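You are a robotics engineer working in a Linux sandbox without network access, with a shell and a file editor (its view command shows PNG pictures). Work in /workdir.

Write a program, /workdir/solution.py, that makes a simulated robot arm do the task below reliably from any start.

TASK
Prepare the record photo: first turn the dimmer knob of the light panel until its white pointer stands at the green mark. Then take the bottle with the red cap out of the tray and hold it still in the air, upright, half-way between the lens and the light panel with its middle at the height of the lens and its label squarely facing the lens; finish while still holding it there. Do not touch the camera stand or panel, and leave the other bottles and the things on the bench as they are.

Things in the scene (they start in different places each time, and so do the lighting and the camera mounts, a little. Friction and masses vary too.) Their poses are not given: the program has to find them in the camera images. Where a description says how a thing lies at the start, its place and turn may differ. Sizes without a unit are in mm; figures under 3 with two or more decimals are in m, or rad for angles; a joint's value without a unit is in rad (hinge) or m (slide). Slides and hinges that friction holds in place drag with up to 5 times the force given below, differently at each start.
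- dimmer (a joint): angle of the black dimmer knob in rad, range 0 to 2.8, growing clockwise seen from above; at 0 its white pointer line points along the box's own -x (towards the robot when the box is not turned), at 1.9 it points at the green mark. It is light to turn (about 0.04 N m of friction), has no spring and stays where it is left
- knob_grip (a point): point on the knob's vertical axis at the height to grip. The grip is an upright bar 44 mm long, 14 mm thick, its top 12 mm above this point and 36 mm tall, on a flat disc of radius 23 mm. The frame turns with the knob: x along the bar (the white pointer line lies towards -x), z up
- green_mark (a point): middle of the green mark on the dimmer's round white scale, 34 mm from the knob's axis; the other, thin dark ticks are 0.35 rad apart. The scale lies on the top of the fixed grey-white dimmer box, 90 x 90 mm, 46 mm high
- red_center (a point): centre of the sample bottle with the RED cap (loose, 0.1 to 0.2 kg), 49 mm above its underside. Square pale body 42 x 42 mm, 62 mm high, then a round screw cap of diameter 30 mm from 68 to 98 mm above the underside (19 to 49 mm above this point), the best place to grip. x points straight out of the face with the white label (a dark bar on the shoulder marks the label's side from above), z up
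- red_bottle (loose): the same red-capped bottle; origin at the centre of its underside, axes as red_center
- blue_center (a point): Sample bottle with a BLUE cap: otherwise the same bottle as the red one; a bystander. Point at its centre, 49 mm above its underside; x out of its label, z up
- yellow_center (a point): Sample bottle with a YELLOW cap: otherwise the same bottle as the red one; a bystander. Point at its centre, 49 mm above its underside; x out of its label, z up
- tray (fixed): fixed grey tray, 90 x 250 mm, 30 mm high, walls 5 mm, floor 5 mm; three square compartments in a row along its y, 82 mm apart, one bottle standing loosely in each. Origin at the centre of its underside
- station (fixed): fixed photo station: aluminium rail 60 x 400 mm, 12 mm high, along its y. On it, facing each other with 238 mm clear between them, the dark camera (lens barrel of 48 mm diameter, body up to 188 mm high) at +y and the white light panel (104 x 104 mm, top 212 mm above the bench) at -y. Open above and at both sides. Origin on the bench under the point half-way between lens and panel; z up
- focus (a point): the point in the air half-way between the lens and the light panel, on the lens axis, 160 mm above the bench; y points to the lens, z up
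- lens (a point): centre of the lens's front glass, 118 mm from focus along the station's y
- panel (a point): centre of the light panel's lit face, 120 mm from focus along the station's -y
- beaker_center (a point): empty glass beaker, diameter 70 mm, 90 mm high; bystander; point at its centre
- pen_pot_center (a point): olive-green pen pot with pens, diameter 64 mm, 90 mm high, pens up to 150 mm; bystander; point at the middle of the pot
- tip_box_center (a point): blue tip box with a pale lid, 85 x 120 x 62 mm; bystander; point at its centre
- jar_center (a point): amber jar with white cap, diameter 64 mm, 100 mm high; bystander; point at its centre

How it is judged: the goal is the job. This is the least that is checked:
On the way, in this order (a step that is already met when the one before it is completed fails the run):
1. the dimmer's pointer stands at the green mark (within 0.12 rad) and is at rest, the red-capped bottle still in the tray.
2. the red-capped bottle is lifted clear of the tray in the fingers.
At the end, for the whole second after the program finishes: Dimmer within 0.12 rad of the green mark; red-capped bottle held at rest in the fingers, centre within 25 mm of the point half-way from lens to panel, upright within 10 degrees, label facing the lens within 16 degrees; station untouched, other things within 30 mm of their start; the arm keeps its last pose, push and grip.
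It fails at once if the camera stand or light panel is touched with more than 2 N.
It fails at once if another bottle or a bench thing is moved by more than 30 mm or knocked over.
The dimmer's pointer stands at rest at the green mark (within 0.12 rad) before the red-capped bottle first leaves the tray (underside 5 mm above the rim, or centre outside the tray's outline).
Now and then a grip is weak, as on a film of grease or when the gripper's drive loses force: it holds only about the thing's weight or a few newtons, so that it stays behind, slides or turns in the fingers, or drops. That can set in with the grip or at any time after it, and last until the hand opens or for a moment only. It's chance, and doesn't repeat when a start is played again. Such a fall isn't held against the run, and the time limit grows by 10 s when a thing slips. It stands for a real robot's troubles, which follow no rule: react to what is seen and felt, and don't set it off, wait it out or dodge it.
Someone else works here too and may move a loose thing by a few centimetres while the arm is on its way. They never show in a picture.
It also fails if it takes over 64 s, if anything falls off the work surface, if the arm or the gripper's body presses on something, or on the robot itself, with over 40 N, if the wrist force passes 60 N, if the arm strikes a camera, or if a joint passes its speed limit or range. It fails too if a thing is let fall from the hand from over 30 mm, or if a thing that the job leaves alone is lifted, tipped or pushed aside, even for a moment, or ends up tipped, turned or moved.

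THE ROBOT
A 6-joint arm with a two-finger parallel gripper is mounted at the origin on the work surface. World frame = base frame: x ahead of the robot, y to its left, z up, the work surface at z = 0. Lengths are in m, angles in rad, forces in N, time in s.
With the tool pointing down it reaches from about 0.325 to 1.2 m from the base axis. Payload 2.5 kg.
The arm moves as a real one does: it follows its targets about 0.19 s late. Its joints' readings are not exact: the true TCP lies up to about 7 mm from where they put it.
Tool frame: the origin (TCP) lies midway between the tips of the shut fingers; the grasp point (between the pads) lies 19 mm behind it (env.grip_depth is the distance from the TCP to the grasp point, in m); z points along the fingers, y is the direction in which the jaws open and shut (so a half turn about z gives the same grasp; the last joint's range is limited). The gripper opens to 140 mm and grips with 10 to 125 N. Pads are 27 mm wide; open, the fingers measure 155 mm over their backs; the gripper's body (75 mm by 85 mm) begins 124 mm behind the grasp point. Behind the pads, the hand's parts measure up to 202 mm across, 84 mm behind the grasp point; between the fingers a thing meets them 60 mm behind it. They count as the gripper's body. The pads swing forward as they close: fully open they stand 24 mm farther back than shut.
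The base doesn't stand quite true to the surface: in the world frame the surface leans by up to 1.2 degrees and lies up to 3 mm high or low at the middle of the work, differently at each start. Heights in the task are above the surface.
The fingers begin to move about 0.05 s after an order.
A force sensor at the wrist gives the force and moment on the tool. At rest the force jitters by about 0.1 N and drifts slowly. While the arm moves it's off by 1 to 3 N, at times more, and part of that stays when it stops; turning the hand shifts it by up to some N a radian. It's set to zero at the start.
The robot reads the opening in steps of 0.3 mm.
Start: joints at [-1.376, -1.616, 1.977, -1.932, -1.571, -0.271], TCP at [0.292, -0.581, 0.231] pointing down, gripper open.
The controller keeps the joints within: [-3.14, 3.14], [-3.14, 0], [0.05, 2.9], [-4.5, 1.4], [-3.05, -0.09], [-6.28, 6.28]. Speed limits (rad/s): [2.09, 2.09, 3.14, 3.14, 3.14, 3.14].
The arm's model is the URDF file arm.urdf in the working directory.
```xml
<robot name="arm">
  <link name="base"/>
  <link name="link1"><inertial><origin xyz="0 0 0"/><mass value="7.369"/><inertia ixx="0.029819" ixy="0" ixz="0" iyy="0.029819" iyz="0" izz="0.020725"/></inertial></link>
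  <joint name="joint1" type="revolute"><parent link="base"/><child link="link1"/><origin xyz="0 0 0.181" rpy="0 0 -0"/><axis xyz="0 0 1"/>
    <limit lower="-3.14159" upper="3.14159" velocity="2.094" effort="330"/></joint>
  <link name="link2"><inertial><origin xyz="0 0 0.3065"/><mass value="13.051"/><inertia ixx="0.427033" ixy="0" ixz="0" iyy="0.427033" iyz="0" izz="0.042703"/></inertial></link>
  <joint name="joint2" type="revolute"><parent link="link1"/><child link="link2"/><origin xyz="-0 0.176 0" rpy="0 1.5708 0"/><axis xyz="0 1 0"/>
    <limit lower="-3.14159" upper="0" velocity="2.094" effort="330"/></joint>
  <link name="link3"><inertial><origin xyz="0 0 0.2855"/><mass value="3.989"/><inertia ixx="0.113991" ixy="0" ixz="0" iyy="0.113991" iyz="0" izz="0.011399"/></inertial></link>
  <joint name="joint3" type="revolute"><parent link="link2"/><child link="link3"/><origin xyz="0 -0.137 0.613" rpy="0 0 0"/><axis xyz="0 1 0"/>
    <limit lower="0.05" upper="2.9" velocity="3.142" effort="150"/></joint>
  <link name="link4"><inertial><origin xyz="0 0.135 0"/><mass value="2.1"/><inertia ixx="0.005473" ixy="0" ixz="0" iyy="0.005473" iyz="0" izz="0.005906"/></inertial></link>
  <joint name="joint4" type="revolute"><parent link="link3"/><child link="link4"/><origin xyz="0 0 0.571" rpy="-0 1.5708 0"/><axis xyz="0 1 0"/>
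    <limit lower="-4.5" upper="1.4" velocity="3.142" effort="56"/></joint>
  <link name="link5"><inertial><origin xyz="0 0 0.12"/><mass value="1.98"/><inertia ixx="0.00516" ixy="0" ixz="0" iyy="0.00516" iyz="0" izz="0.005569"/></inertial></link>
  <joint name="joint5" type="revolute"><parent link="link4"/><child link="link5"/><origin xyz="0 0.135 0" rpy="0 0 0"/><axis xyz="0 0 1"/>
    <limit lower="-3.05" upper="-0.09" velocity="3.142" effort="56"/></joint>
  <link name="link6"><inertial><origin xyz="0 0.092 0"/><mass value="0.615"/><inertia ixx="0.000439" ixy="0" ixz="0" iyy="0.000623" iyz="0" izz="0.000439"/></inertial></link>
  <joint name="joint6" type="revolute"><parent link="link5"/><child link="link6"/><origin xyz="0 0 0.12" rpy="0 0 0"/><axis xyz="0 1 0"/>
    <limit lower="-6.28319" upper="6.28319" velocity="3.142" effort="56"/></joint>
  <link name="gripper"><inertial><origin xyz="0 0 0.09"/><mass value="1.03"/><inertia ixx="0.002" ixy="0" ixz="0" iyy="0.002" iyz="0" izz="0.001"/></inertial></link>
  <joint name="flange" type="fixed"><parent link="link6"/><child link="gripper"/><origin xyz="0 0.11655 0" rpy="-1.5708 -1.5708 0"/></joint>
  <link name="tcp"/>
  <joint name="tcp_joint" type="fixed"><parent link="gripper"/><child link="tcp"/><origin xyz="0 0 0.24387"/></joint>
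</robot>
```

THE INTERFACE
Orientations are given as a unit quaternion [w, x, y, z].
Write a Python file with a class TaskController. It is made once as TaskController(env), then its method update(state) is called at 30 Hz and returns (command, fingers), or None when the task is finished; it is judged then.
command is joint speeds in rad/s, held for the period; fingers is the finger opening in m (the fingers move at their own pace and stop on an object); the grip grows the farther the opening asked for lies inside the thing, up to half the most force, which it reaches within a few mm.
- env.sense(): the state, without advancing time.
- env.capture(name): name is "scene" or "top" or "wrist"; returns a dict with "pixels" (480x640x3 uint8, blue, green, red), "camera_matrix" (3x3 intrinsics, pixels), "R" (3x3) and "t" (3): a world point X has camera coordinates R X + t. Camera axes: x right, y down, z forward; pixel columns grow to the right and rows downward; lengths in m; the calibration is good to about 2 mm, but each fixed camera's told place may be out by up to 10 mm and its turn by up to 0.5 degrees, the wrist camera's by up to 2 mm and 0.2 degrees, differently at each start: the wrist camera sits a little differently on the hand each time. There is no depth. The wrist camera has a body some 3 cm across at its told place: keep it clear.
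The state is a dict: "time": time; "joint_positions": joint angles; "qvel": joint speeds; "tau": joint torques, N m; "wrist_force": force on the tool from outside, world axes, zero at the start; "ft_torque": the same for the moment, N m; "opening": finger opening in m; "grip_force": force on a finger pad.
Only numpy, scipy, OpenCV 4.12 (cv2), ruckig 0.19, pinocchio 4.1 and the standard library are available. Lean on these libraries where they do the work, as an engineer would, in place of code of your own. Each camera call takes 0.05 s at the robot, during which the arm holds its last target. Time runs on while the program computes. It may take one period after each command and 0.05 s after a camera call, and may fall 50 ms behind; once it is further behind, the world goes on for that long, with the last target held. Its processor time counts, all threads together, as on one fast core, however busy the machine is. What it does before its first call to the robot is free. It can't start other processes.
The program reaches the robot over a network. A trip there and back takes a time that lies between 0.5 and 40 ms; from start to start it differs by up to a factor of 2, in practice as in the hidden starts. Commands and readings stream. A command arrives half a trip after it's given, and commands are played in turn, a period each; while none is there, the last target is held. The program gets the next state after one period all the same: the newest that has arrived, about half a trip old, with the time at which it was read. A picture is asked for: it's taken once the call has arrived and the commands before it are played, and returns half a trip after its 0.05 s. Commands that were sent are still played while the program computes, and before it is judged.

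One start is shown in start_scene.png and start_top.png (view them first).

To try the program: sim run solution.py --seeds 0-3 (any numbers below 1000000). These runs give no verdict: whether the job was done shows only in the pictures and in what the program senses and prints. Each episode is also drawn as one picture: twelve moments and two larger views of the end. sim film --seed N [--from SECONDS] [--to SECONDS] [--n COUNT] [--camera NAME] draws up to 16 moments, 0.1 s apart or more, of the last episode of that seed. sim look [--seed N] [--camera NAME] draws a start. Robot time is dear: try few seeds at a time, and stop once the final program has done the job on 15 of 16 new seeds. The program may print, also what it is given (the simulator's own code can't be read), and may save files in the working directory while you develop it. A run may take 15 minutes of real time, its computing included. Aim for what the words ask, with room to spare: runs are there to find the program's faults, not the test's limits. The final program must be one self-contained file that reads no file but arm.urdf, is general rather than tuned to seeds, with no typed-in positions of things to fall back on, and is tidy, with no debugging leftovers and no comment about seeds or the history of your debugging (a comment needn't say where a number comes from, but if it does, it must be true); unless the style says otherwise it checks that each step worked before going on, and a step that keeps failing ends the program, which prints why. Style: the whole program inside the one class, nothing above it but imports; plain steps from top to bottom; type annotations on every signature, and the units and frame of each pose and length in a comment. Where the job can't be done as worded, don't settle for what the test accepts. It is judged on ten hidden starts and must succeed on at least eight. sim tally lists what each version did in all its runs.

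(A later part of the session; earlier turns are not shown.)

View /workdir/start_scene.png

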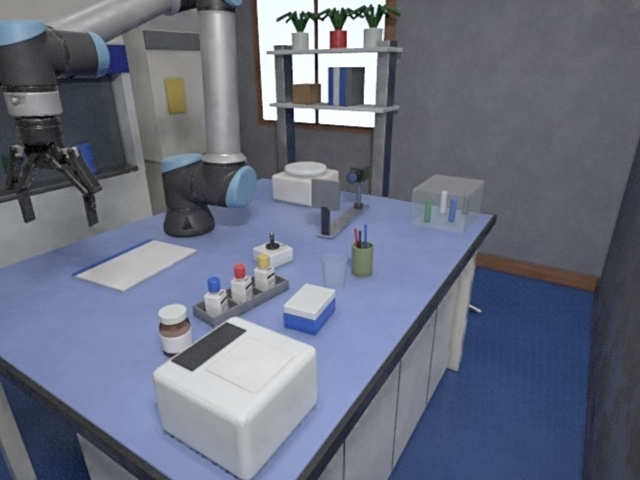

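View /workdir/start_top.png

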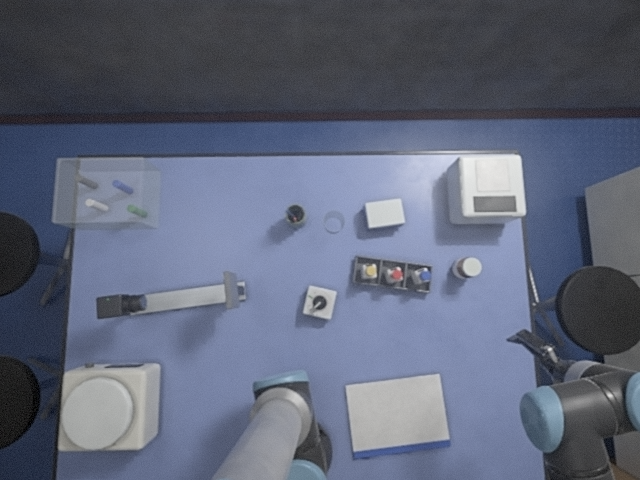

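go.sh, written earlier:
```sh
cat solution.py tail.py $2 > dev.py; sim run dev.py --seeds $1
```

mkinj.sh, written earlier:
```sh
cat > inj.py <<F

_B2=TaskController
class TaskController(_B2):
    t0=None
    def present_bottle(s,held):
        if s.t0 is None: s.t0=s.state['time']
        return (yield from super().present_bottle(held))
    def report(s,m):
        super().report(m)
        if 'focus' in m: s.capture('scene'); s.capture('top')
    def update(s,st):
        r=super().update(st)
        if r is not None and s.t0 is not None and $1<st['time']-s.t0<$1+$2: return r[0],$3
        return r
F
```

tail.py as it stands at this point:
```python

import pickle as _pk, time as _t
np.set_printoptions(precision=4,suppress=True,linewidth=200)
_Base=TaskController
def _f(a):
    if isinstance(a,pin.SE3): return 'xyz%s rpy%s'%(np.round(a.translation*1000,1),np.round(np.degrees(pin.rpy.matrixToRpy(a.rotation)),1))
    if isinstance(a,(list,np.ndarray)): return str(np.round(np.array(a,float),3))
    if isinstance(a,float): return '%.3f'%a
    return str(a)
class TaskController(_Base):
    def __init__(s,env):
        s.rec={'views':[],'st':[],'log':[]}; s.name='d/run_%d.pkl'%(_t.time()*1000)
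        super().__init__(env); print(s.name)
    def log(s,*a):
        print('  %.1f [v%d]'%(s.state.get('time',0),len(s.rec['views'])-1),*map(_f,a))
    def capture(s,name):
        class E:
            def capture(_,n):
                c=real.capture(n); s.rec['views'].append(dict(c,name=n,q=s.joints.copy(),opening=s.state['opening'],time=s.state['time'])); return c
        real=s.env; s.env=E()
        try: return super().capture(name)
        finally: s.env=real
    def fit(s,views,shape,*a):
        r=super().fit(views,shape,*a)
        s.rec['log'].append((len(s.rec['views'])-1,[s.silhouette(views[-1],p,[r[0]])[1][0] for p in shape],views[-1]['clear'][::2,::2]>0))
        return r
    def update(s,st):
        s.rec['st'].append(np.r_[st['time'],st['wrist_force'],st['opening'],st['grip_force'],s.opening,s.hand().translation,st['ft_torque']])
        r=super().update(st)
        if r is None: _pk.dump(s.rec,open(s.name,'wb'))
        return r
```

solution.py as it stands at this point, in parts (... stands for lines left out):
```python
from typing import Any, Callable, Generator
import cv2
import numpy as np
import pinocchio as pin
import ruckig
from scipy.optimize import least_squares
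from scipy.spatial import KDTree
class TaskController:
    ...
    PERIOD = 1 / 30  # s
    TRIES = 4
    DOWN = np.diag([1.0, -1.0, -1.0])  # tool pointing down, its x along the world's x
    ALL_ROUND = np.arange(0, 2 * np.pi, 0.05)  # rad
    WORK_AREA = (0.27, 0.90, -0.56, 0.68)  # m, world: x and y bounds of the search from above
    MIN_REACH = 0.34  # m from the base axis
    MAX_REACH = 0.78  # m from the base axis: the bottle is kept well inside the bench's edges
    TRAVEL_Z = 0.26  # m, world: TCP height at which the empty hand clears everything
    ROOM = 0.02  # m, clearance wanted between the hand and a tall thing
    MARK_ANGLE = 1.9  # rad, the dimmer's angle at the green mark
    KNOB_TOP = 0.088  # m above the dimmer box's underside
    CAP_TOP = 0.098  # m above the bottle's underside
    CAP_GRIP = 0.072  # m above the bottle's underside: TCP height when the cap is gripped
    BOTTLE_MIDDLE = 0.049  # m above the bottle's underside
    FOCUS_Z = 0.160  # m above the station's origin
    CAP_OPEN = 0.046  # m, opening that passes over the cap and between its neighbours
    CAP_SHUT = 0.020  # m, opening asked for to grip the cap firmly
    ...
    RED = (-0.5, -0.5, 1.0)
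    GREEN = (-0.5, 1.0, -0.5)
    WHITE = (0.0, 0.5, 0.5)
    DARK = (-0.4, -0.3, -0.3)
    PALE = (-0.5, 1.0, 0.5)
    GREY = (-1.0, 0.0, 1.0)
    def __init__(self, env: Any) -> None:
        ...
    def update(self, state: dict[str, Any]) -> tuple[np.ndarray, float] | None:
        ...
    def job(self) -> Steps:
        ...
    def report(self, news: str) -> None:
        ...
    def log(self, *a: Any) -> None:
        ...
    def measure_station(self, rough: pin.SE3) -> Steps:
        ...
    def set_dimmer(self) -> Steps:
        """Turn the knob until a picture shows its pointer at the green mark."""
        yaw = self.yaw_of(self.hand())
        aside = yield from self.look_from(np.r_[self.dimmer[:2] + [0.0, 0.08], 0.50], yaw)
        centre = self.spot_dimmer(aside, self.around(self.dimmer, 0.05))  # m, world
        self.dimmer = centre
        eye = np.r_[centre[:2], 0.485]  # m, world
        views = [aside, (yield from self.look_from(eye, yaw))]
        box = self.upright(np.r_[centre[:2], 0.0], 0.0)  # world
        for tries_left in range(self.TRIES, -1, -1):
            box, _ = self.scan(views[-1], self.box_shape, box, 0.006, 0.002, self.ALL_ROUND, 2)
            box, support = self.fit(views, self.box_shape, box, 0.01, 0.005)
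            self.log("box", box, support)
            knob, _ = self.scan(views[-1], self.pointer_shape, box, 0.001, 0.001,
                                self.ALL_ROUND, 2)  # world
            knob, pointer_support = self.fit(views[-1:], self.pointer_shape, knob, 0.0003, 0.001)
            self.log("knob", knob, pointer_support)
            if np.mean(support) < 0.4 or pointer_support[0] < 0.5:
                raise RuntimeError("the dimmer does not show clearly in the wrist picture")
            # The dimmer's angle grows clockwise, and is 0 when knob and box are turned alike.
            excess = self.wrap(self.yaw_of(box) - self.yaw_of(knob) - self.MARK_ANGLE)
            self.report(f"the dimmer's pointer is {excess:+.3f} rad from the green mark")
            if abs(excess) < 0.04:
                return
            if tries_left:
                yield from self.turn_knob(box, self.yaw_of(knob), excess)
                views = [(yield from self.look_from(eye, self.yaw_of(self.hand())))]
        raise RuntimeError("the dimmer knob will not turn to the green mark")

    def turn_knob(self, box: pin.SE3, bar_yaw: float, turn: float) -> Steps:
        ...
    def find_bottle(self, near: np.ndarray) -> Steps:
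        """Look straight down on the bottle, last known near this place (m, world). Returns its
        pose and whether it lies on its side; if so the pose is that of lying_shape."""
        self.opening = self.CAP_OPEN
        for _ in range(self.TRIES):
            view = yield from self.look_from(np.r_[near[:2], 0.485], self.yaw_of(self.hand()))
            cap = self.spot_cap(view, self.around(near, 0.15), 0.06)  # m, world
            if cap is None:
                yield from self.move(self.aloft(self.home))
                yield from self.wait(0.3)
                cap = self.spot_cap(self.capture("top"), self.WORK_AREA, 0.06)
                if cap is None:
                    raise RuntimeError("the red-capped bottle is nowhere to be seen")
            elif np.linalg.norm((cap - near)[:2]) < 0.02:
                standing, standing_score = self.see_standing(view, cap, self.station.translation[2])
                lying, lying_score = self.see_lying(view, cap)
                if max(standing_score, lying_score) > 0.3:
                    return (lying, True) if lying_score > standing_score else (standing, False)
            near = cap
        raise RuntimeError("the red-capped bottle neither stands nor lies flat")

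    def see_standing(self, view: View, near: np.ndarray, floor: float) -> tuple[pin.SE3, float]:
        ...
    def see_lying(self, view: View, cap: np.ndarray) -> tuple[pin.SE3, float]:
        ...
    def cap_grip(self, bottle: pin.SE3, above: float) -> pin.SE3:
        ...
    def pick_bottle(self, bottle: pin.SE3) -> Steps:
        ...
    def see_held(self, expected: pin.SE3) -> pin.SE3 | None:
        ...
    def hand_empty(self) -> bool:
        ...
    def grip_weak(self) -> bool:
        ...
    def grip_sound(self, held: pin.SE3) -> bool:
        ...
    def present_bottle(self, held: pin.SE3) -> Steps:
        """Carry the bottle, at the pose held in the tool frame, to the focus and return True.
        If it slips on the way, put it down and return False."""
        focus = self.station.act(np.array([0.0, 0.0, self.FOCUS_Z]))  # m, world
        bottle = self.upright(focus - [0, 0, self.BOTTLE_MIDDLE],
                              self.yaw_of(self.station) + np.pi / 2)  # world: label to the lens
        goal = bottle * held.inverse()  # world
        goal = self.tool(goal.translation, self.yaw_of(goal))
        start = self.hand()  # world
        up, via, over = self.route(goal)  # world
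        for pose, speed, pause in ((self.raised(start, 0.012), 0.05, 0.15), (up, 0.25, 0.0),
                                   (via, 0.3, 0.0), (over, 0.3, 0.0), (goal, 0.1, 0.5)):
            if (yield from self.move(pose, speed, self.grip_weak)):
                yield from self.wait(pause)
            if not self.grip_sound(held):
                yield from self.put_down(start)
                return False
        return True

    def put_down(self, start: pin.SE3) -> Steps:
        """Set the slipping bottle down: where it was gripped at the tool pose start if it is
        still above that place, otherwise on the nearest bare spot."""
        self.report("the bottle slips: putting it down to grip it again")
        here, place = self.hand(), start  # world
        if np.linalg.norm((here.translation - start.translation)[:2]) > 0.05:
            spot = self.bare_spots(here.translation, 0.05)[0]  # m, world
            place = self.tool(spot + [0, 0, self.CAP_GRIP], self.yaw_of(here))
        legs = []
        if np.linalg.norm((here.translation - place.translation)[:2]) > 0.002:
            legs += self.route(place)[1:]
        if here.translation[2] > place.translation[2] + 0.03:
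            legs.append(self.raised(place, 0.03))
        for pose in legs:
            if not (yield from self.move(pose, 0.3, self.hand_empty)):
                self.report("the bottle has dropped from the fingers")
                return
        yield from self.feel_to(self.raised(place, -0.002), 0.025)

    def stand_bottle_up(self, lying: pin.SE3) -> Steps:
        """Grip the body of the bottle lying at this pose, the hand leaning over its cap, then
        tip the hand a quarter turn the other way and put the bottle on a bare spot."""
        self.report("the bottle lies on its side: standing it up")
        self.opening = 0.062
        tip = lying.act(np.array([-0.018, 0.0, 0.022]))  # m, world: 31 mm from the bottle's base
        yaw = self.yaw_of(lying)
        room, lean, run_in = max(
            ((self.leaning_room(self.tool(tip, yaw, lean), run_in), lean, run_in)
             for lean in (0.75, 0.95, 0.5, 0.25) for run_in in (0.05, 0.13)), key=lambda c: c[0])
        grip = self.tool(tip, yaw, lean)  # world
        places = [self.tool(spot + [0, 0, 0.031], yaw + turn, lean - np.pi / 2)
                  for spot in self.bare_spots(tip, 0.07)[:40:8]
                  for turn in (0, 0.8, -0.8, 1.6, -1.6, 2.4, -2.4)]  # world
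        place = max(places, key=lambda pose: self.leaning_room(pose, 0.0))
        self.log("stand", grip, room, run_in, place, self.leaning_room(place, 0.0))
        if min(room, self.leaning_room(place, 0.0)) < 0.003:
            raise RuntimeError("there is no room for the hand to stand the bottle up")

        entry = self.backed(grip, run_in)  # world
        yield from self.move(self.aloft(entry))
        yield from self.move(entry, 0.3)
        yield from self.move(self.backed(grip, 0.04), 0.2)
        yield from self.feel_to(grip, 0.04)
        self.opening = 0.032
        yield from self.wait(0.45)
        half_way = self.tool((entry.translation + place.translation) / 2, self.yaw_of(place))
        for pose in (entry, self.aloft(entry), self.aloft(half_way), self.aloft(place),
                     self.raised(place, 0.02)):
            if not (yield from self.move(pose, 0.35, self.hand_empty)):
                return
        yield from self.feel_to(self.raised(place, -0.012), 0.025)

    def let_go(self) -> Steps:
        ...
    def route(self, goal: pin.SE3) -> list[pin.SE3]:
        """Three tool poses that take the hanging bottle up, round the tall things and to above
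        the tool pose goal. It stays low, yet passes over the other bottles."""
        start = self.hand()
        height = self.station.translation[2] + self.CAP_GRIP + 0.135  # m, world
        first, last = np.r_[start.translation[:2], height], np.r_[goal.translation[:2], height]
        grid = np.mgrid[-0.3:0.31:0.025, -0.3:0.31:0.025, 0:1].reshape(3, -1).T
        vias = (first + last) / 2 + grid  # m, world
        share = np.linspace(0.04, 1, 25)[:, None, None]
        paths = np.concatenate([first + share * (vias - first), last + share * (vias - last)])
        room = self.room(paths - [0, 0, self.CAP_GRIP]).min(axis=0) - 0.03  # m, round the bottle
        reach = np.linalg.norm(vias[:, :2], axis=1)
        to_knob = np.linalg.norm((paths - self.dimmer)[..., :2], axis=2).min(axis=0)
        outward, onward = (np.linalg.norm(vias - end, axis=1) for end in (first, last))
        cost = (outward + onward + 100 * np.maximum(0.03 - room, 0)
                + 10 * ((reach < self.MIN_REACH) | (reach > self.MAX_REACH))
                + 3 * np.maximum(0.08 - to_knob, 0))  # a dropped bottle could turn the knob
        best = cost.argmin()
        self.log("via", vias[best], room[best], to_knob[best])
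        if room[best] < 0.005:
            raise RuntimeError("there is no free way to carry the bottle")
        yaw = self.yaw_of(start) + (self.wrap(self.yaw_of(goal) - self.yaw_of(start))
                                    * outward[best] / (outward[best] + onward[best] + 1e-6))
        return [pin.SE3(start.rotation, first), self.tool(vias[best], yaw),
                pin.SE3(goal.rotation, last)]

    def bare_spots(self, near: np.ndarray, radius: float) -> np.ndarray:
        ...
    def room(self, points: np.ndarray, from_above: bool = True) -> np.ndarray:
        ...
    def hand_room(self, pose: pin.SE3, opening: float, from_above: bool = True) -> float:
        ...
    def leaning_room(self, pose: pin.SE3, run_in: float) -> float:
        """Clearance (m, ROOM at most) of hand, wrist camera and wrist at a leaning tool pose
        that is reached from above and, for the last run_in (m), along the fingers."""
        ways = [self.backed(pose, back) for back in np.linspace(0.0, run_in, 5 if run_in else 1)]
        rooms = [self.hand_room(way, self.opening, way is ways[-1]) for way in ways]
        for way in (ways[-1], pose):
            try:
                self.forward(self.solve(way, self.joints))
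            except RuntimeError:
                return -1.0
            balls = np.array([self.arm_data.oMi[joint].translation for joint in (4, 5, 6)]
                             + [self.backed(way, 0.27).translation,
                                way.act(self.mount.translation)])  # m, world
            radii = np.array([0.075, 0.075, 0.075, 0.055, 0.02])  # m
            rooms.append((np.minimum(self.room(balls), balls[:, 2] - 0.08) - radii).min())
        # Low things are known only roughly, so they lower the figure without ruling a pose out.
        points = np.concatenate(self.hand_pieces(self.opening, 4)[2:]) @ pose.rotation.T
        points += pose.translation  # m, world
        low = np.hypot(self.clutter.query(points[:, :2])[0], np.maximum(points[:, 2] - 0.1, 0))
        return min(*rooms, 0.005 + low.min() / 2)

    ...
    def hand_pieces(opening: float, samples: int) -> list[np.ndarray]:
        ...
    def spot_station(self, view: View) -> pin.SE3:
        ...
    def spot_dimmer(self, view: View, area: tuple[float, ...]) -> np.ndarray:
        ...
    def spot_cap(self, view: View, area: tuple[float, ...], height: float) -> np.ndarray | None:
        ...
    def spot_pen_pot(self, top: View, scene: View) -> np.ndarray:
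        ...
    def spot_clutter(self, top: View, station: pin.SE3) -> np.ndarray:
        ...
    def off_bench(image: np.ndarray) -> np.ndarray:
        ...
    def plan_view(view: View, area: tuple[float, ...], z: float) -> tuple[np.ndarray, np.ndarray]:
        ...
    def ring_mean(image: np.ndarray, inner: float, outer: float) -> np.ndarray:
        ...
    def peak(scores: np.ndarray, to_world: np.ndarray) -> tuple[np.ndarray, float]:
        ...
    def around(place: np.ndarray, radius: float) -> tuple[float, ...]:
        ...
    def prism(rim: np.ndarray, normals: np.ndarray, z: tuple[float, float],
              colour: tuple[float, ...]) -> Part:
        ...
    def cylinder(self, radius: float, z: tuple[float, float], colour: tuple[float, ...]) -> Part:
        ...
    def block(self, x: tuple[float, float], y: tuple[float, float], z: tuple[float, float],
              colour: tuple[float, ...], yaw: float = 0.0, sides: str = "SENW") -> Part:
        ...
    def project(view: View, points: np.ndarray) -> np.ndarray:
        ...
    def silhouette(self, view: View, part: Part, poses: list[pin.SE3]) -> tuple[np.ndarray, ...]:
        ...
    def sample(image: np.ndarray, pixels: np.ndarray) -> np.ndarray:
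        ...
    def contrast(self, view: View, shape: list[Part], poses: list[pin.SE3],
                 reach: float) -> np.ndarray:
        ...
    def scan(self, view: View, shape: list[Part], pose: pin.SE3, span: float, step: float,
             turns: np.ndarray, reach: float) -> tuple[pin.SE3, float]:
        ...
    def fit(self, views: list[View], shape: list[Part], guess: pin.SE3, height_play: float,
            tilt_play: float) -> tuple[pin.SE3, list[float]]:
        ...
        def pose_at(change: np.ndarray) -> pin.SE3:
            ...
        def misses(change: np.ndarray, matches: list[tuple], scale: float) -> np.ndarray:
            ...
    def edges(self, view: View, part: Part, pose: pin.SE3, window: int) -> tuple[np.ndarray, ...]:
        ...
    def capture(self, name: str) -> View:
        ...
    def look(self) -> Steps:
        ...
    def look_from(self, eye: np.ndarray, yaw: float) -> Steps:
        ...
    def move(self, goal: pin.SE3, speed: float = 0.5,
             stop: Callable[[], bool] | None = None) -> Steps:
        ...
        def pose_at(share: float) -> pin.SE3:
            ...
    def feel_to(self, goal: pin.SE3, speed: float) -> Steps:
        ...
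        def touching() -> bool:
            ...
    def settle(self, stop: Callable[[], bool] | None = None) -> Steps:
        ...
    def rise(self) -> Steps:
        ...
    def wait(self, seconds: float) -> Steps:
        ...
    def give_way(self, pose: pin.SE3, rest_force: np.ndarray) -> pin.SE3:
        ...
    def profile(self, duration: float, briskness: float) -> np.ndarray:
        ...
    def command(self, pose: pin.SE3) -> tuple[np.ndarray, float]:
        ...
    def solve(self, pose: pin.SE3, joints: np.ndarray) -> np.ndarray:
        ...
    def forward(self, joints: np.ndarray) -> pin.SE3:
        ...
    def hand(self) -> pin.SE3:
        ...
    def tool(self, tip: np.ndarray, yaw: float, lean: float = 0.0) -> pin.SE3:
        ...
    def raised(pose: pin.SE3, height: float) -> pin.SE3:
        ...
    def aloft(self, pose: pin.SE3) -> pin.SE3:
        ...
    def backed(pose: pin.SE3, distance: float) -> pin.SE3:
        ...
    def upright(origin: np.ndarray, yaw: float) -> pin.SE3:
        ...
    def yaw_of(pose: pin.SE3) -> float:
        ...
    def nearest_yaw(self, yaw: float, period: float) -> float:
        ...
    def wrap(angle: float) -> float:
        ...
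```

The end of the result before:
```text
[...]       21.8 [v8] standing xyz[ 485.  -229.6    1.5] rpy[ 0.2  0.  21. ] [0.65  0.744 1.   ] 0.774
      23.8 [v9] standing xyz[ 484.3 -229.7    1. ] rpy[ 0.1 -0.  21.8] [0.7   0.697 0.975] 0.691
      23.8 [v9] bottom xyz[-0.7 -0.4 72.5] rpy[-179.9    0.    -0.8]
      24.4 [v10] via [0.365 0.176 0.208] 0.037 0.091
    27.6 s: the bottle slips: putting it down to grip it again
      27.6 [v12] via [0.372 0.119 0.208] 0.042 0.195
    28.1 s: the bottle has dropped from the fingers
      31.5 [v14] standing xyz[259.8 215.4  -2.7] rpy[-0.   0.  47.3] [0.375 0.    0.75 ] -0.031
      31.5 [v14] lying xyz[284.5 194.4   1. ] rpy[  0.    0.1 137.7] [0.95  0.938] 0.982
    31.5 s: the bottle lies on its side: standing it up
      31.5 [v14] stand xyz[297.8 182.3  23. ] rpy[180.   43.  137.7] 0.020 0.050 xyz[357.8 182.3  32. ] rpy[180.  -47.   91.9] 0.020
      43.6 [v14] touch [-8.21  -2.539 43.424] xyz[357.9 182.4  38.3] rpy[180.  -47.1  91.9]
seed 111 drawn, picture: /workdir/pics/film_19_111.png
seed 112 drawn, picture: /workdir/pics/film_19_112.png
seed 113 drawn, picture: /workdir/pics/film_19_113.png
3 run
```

```bash
cd /workdir; sim film --seed 113 --from 26.5 --to 43.7 --n 16; sim film --seed 112 --from 27 --to 28.5 --n 8 --camera top; ls -t d | head -3
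```

```text
picture: /workdir/pics/part_0_113.png
picture: /workdir/pics/part_1_112.png
run_1799217334970.pkl
run_1799217334971.pkl
run_1799217143721.pkl
```

View /workdir/pics/part_0_113.png

View /workdir/pics/film_19_112.png

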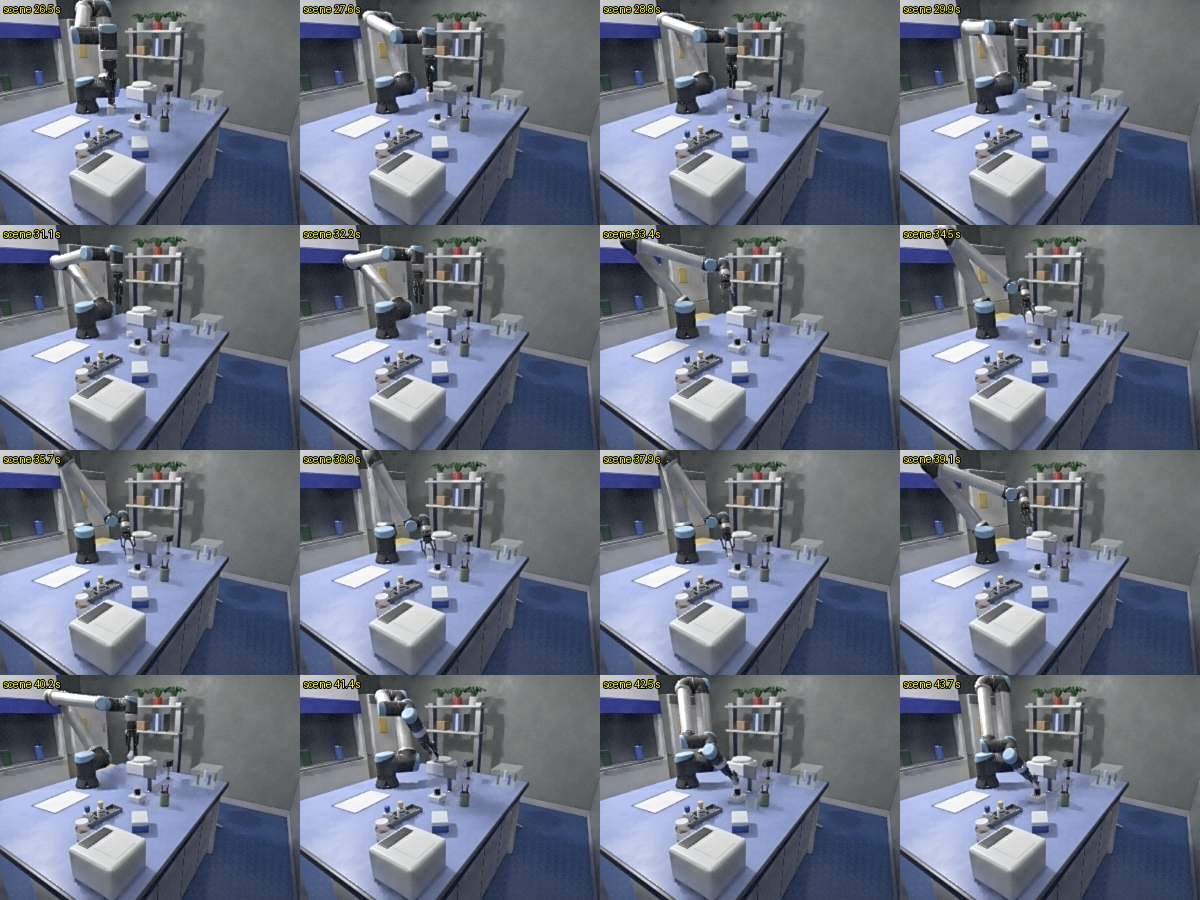

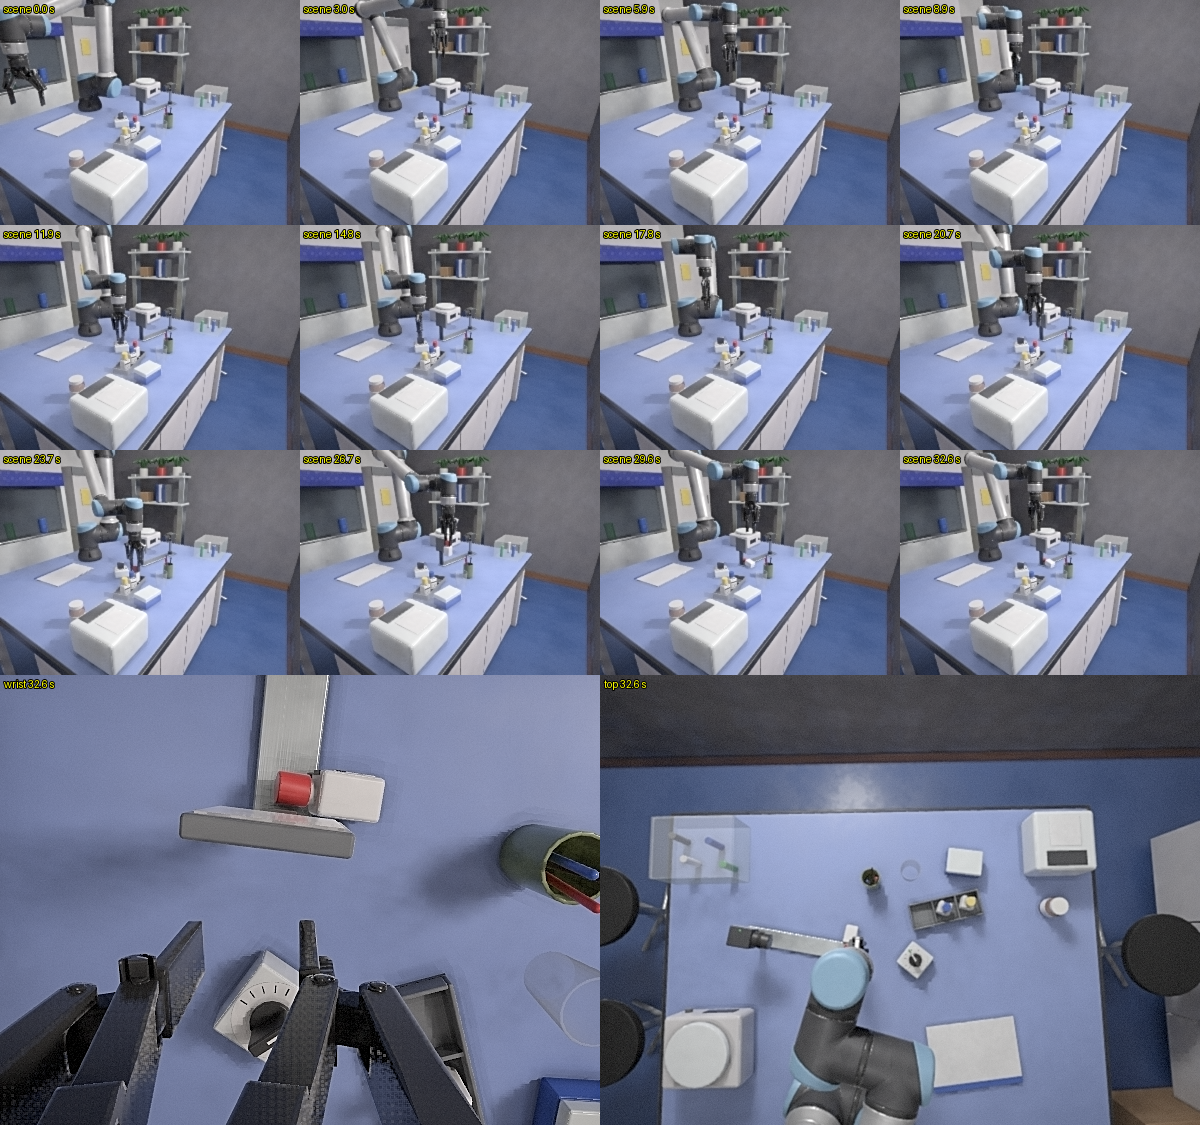

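```bash
cd /workdir; python - <<'E'
exec(open('ed.py').read())
rep("yield from self.put_down(start)","yield from self.put_down(start, held)")
between("    def put_down","    def stand_bottle_up",'''    def put_down(self, start: pin.SE3, held: pin.SE3) -> Steps:
        """Lower the slipping bottle, gripped at the tool pose start and the pose held in the
        tool frame, to just above its old place or, if that is far, the nearest bare spot."""
        self.report("the bottle slips: putting it down to grip it again")
        here, place, gap = self.hand(), start, 0.003  # world, world, m
        if np.linalg.norm((here.translation - start.translation)[:2]) > 0.05:
            spot = self.bare_spots(here.translation, 0.05)[0]  # m, world
            place, gap = self.tool(spot + [0, 0, self.CAP_GRIP], self.yaw_of(here)), 0.012
        legs = []  # tool poses, world
        if np.linalg.norm((here.translation - place.translation)[:2]) > 0.002:
            legs += self.route(place)[1:]
        if here.translation[2] > place.translation[2] + gap + 0.026:
            legs.append(self.raised(place, gap + 0.026))
        for pose in legs:
            if not (yield from self.move(pose, 0.3, self.hand_empty)):
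                self.report("the bottle has dropped from the fingers")
                return
        # The bench is too hard to feel for, so a picture tells how far the bottle has slid.
        view = self.capture("wrist")
        slides = [(slide, turn) for slide in np.arange(0, 0.027, 0.002)
                  for turn in np.arange(-0.8, 0.81, 0.05)]  # m, rad
        poses = [view["hand"] * held * self.upright([0, 0, -slide], turn) for slide, turn in slides]
        scores = self.contrast(view, self.bar_shape, poses, 2)
        slide = slides[scores.argmax()][0] if scores.max() > 0.5 else 0.014
        self.log("slide", slides[scores.argmax()], scores.max())
        if self.hand().translation[2] > place.translation[2] + gap + slide:
            yield from self.feel_to(self.raised(place, gap + slide), 0.04)

''')
rep('''        yaw = self.yaw_of(lying)
''','''        if abs(self.station.actInv(tip)[0]) < 0.08:
            tip[2] += 0.010  # keeps the pads off the rail
        yaw = self.yaw_of(lying)
''')
rep('''self.aloft(place),
                     self.raised(place, 0.02)):''','''self.aloft(place),
                     self.raised(place, 0.02)):''')
rep("places = [self.tool(spot + [0, 0, 0.031], yaw + turn, lean - np.pi / 2)","places = [self.tool(spot + [0, 0, 0.031 + 0.015], yaw + turn, lean - np.pi / 2)")
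rep("self.bare_spots(tip, 0.07)[:40:8]","self.bare_spots(tip, 0.07)[:96:12]")
rep("(0, 0.8, -0.8, 1.6, -1.6, 2.4, -2.4)]  # world","(0, 1, -1, 2, -2, 3)]  # world; lets go 15 mm above the bench")
rep("yield from self.feel_to(self.raised(place, -0.012), 0.025)","yield from self.feel_to(place, 0.03)")
rep('''            rooms.append((np.minimum(self.room(balls), balls[:, 2] - 0.08) - radii).min())
''','''            rooms.append((np.minimum(self.room(balls), balls[:, 2] - 0.08) - radii).min())
            shoulder, elbow = (self.arm_data.oMi[joint].translation for joint in (2, 3))  # world
            own = np.vstack([np.linspace(shoulder, elbow, 12), [[0, 0, 0.05], [0, 0, 0.18]]])
            rooms.append((np.linalg.norm(own[:, None] - balls, axis=2) - 0.11 - radii).min())
''')
rep('''            try:
                self.forward(self.solve(way, self.joints))
''','''            try:
                self.solve(self.aloft(way), self.joints)
                self.forward(self.solve(way, self.joints))
''')
between("        room = self.room(paths","        best = cost",'''        rooms = self.room(paths - [0, 0, self.CAP_GRIP]) - 0.03  # m, round the bottle
        room = rooms.min(axis=0)
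        # Should the bottle drop, it had better not land on the knob or beside a tall thing.
        to_knob = np.linalg.norm((paths - self.dimmer)[..., :2], axis=2)
        risk = (np.maximum(0.08 - to_knob, 0) + np.maximum(0.08 - rooms, 0)).mean(axis=0)
        reach = np.linalg.norm(vias[:, :2], axis=1)
        outward, onward = (np.linalg.norm(vias - end, axis=1) for end in (first, last))
        cost = (outward + onward + 10 * risk + 100 * np.maximum(0.03 - room, 0)
                + 10 * ((reach < self.MIN_REACH) | (reach > self.MAX_REACH)))
''')
rep('room[best], to_knob[best])','room[best], risk[best])')
rep('''            view = yield from self.look_from(np.r_[near[:2], 0.485], self.yaw_of(self.hand()))
''','''            yaw = self.yaw_of(self.hand())
            if np.linalg.norm(near[:2]) < self.MIN_REACH + 0.08:
                yaw = np.arctan2(-near[1], -near[0])  # puts the hand on the camera's far side
            view = yield from self.look_from(np.r_[near[:2], 0.485], yaw)
''')
save()
s=open('tail.py').read().replace("'d/run_%d.pkl'%(_t.time()*1000)","'d/run_%d.pkl'%(_t.time()*1e6)");open('tail.py','w').write(s)
E
bash go.sh 111,113 inj.py > o.txt; grep -vE "spot|cap room|held xyz|top station|box|knob xyz| grip 0|dimmer's" o.txt
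bash mkinj.sh 3.0 0.07 0.0305;  bash go.sh 114 inj.py > o2.txt; grep -vE "spot|cap room|top station|box|knob xyz| grip 0|dimmer's" o2.txt
```

```text
seed 111: ran (60.43 s, 1.09 s of it while the program computed)
  peaks (forces smoothed over 0.04 s; joint_speed as a share of its limit): {'wrist_N': 8.36, 'joint_speed': 0.59}
  printed:
    d/run_1799217525259621.pkl
      5.3 [v3] station xyz[456.2 307.4  -5.5] rpy[-0.1  0.4  4.3] [0.5   0.883 0.55  0.45 ]
      18.2 [v7] standing xyz[ 541.7 -259.7   -0.2] rpy[  0.   -0.  -25.4] [1. 1. 1.] 0.845
      18.2 [v7] lying xyz[ 530.1 -289.2   -5.1] rpy[-0.   0.  72.9] [0.35  0.156] 0.320
      20.7 [v8] standing xyz[ 541.4 -260.9    2.7] rpy[  0.   0. -25.] [0.85  0.658 1.   ] 0.624
      22.8 [v9] standing xyz[ 541.1 -260.6    2.5] rpy[ -0.1   0.  -26.1] [0.769 0.706 1.   ] 0.575
      22.8 [v9] bottom xyz[-0.5 -0.2 72.2] rpy[179.9  -0.    1. ]
      23.3 [v10] via [0.299 0.249 0.201] 0.041 0.006
    26.6 s: the bottle slips: putting it down to grip it again
    27.0 s: the bottle has dropped from the fingers
      32.0 [v14] standing xyz[313.8 234.8  -8.8] rpy[  -0.     0.  -147.9] [0.35 0.   0.15] -0.037
      32.0 [v14] lying xyz[329.2 207.4  -4.5] rpy[  0.    0.  120.4] [0.8   0.844] 0.938
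    32.0 s: the bottle lies on its side: standing it up
      32.0 [v14] stand xyz[338.3 191.9  17.5] rpy[180.   43.  120.4] 0.020 0.050 xyz[358.3 251.9  40.5] rpy[-180.   -47.   -67.7] 0.020
      48.7 [v15] standing xyz[356.4 259.1  -5.9] rpy[   0.    -0.  -159.9] [0.875 0.825 1.   ] 0.756
      48.7 [v15] lying xyz[388.3 272.6  -5. ] rpy[   0.   -0. -160.] [0.35 0.  ] 0.255
      51.4 [v16] standing xyz[358.  261.2  -4.8] rpy[  -0.1   -0.1 -159.6] [0.8   0.784 1.   ] 0.729
      53.4 [v17] standing xyz[358.2 261.   -5. ] rpy[  -0.    -0.1 -159.3] [0.718 0.758 1.   ] 0.668
      53.4 [v17] bottom xyz[-0.1 -0.2 72.1] rpy[180.    0.1  -0.3]
      54.0 [v18] via [0.407 0.309 0.201] 0.066 0.003
    59.0 s: the bottle is held still at the focus, its label to the lens
seed 113: ran (61.99 s, 1.36 s of it while the program computed)
  peaks (forces smoothed over 0.04 s; joint_speed as a share of its limit): {'wrist_N': 16.01, 'joint_speed': 0.59}
  printed:
    d/run_1799217525004735.pkl
      5.1 [v3] station xyz[494.2 280.9   0.9] rpy[-0.   0.7  3. ] [1.    0.933 0.567 0.7  ]
      18.5 [v7] standing xyz[ 479.9 -229.9    1.6] rpy[ 0.1 -0.  20.6] [0.8 1.  1. ] 0.830
      18.5 [v7] lying xyz[ 479.2 -263.6    1.1] rpy[ 0.   0.  91.7] [0.425 0.281] 0.429
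      21.7 [v8] standing xyz[ 484.9 -229.6    1.3] rpy[ 0.2  0.  20.7] [0.6   0.769 1.   ] 0.771
      23.7 [v9] standing xyz[ 484.3 -229.8    1.3] rpy[ 0.1  0.  21.9] [0.775 0.667 1.   ] 0.692
      23.7 [v9] bottom xyz[-0.7 -0.2 72. ] rpy[-179.9   -0.    -1.2]
      24.3 [v10] via [0.315 0.226 0.208] 0.068 0.002
    27.6 s: the bottle slips: putting it down to grip it again
    28.0 s: the bottle has dropped from the fingers
      32.8 [v14] standing xyz[234.1 220.2  -3. ] rpy[ 0.  -0.  41.4] [0.375 0.    0.775] 0.023
      32.8 [v14] lying xyz[256.9 197.2   1.6] rpy[ -0.1   0.1 133.2] [0.75  0.938] 0.969
    32.8 s: the bottle lies on its side: standing it up
      32.8 [v14] stand xyz[269.2 184.   23.6] rpy[180.   43.  133.2] 0.020 0.050 xyz[349.2 184.   46.9] rpy[-180.   -47.    75.9] 0.020
      49.1 [v15] standing xyz[345.5 186.8  -0.5] rpy[  0.    0.  -10.1] [0.9 1.  1. ] 0.808
      49.1 [v15] lying xyz[340.7 219.8   1.5] rpy[  0.  -0. -84.] [0.4 0. ] 0.232
      53.0 [v16] standing xyz[349.5 184.   -2.7] rpy[  0.    0.1 -10.5] [0.975 0.692 1.   ] 0.677
      55.1 [v17] standing xyz[349.3 183.9  -2.2] rpy[ 0.   0.  -9.8] [1.    0.273 1.   ] 0.486
      55.1 [v17] bottom xyz[-0.2  0.1 71.4] rpy[-180.    -0.    -0.8]
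      55.7 [v18] via [0.372 0.258 0.208] 0.074 0.001
    60.5 s: the bottle is held still at the focus, its label to the lens
seed 111 drawn, picture: /workdir/pics/film_21_111.png
seed 113 drawn, picture: /workdir/pics/film_21_113.png
2 run
seed 114: ran (42.91 s, 1.14 s of it while the program computed)
  peaks (forces smoothed over 0.04 s; joint_speed as a share of its limit): {'wrist_N': 16.9, 'joint_speed': 0.59}
  printed:
    d/run_1799217620101077.pkl
      5.1 [v3] station xyz[552.1 340.7 -14. ] rpy[-0.3 -0.1  5.3] [0.781 0.867 0.667 0.688]
      19.3 [v8] standing xyz[ 492.6 -239.4   -7.7] rpy[-0.  -0.1 73.5] [1.   0.85 1.  ] 0.879
      19.3 [v8] lying xyz[ 487.5 -274.6  -13.3] rpy[ 0.  -0.  82.7] [0.375 0.219] 0.437
      21.4 [v9] standing xyz[ 490.8 -241.6   -6.1] rpy[-0.   0.  73.5] [0.875 0.737 1.   ] 0.792
      23.4 [v10] standing xyz[ 490.9 -241.7   -3.9] rpy[-0.1  0.1 73. ] [0.868 0.545 1.   ] 0.638
      23.4 [v10] bottom xyz[-0.1  0.2 69.8] rpy[179.9  -0.1   0.5]
      24.0 [v11] held xyz[ 0.1  0.8 69.8] rpy[179.9  -0.1  -0.1] [1.] 61.380
      24.0 [v11] via [0.396 0.3   0.193] 0.068 0.007
      24.7 [v12] held xyz[ 0.1  0.8 69.8] rpy[179.9  -0.1  -0. ] [1.] 61.062
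      25.7 [v13] held xyz[ 0.1  0.8 69.8] rpy[179.9  -0.1  -0. ] [1.] 61.066
    27.1 s: the bottle slips: putting it down to grip it again
      27.9 [v14] slide (np.float64(0.01), np.float64(6.661338147750939e-16)) 0.999
      31.6 [v15] standing xyz[433.8  79.3 -14.9] rpy[-0. -0. 87.] [1.   0.9  0.85] 0.760
      31.6 [v15] lying xyz[441.9  47.4 -13.4] rpy[ -0.   -0.  102.8] [0.325 0.062] 0.222
      33.7 [v16] standing xyz[433.1  76.8 -14. ] rpy[-0.1  0.1 88.6] [0.9   0.684 1.   ] 0.780
      35.7 [v17] standing xyz[432.9  76.5 -12.9] rpy[-0.   0.1 87.8] [0.872 0.606 1.   ] 0.669
      35.7 [v17] bottom xyz[-0.4 -0.1 70.9] rpy[180.   -0.1   0.8]
      36.3 [v18] held xyz[-0.2  0.9 70.9] rpy[180.   -0.1   0.3] [1.] 61.247
      36.3 [v18] via [0.392 0.284 0.193] 0.072 0.002
      37.0 [v19] held xyz[-0.3  0.9 70.9] rpy[180.   -0.1   0.3] [1.] 61.066
      38.0 [v20] held xyz[-0.3  0.9 70.9] rpy[180.   -0.1   0.3] [1.] 61.071
      39.2 [v21] held xyz[-0.2  0.9 70.9] rpy[180.   -0.1   0.3] [1.] 61.068
      40.3 [v22] held xyz[-0.2  0.9 70.9] rpy[180.   -0.1   0.3] [1.] 61.092
      41.5 [v23] held xyz[-0.3  0.8 70.9] rpy[180.   -0.1   0.6] [1.] 61.092
    41.5 s: the bottle is held still at the focus, its label to the lens
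seed 114 drawn, picture: /workdir/pics/film_22_114.png
1 run
```

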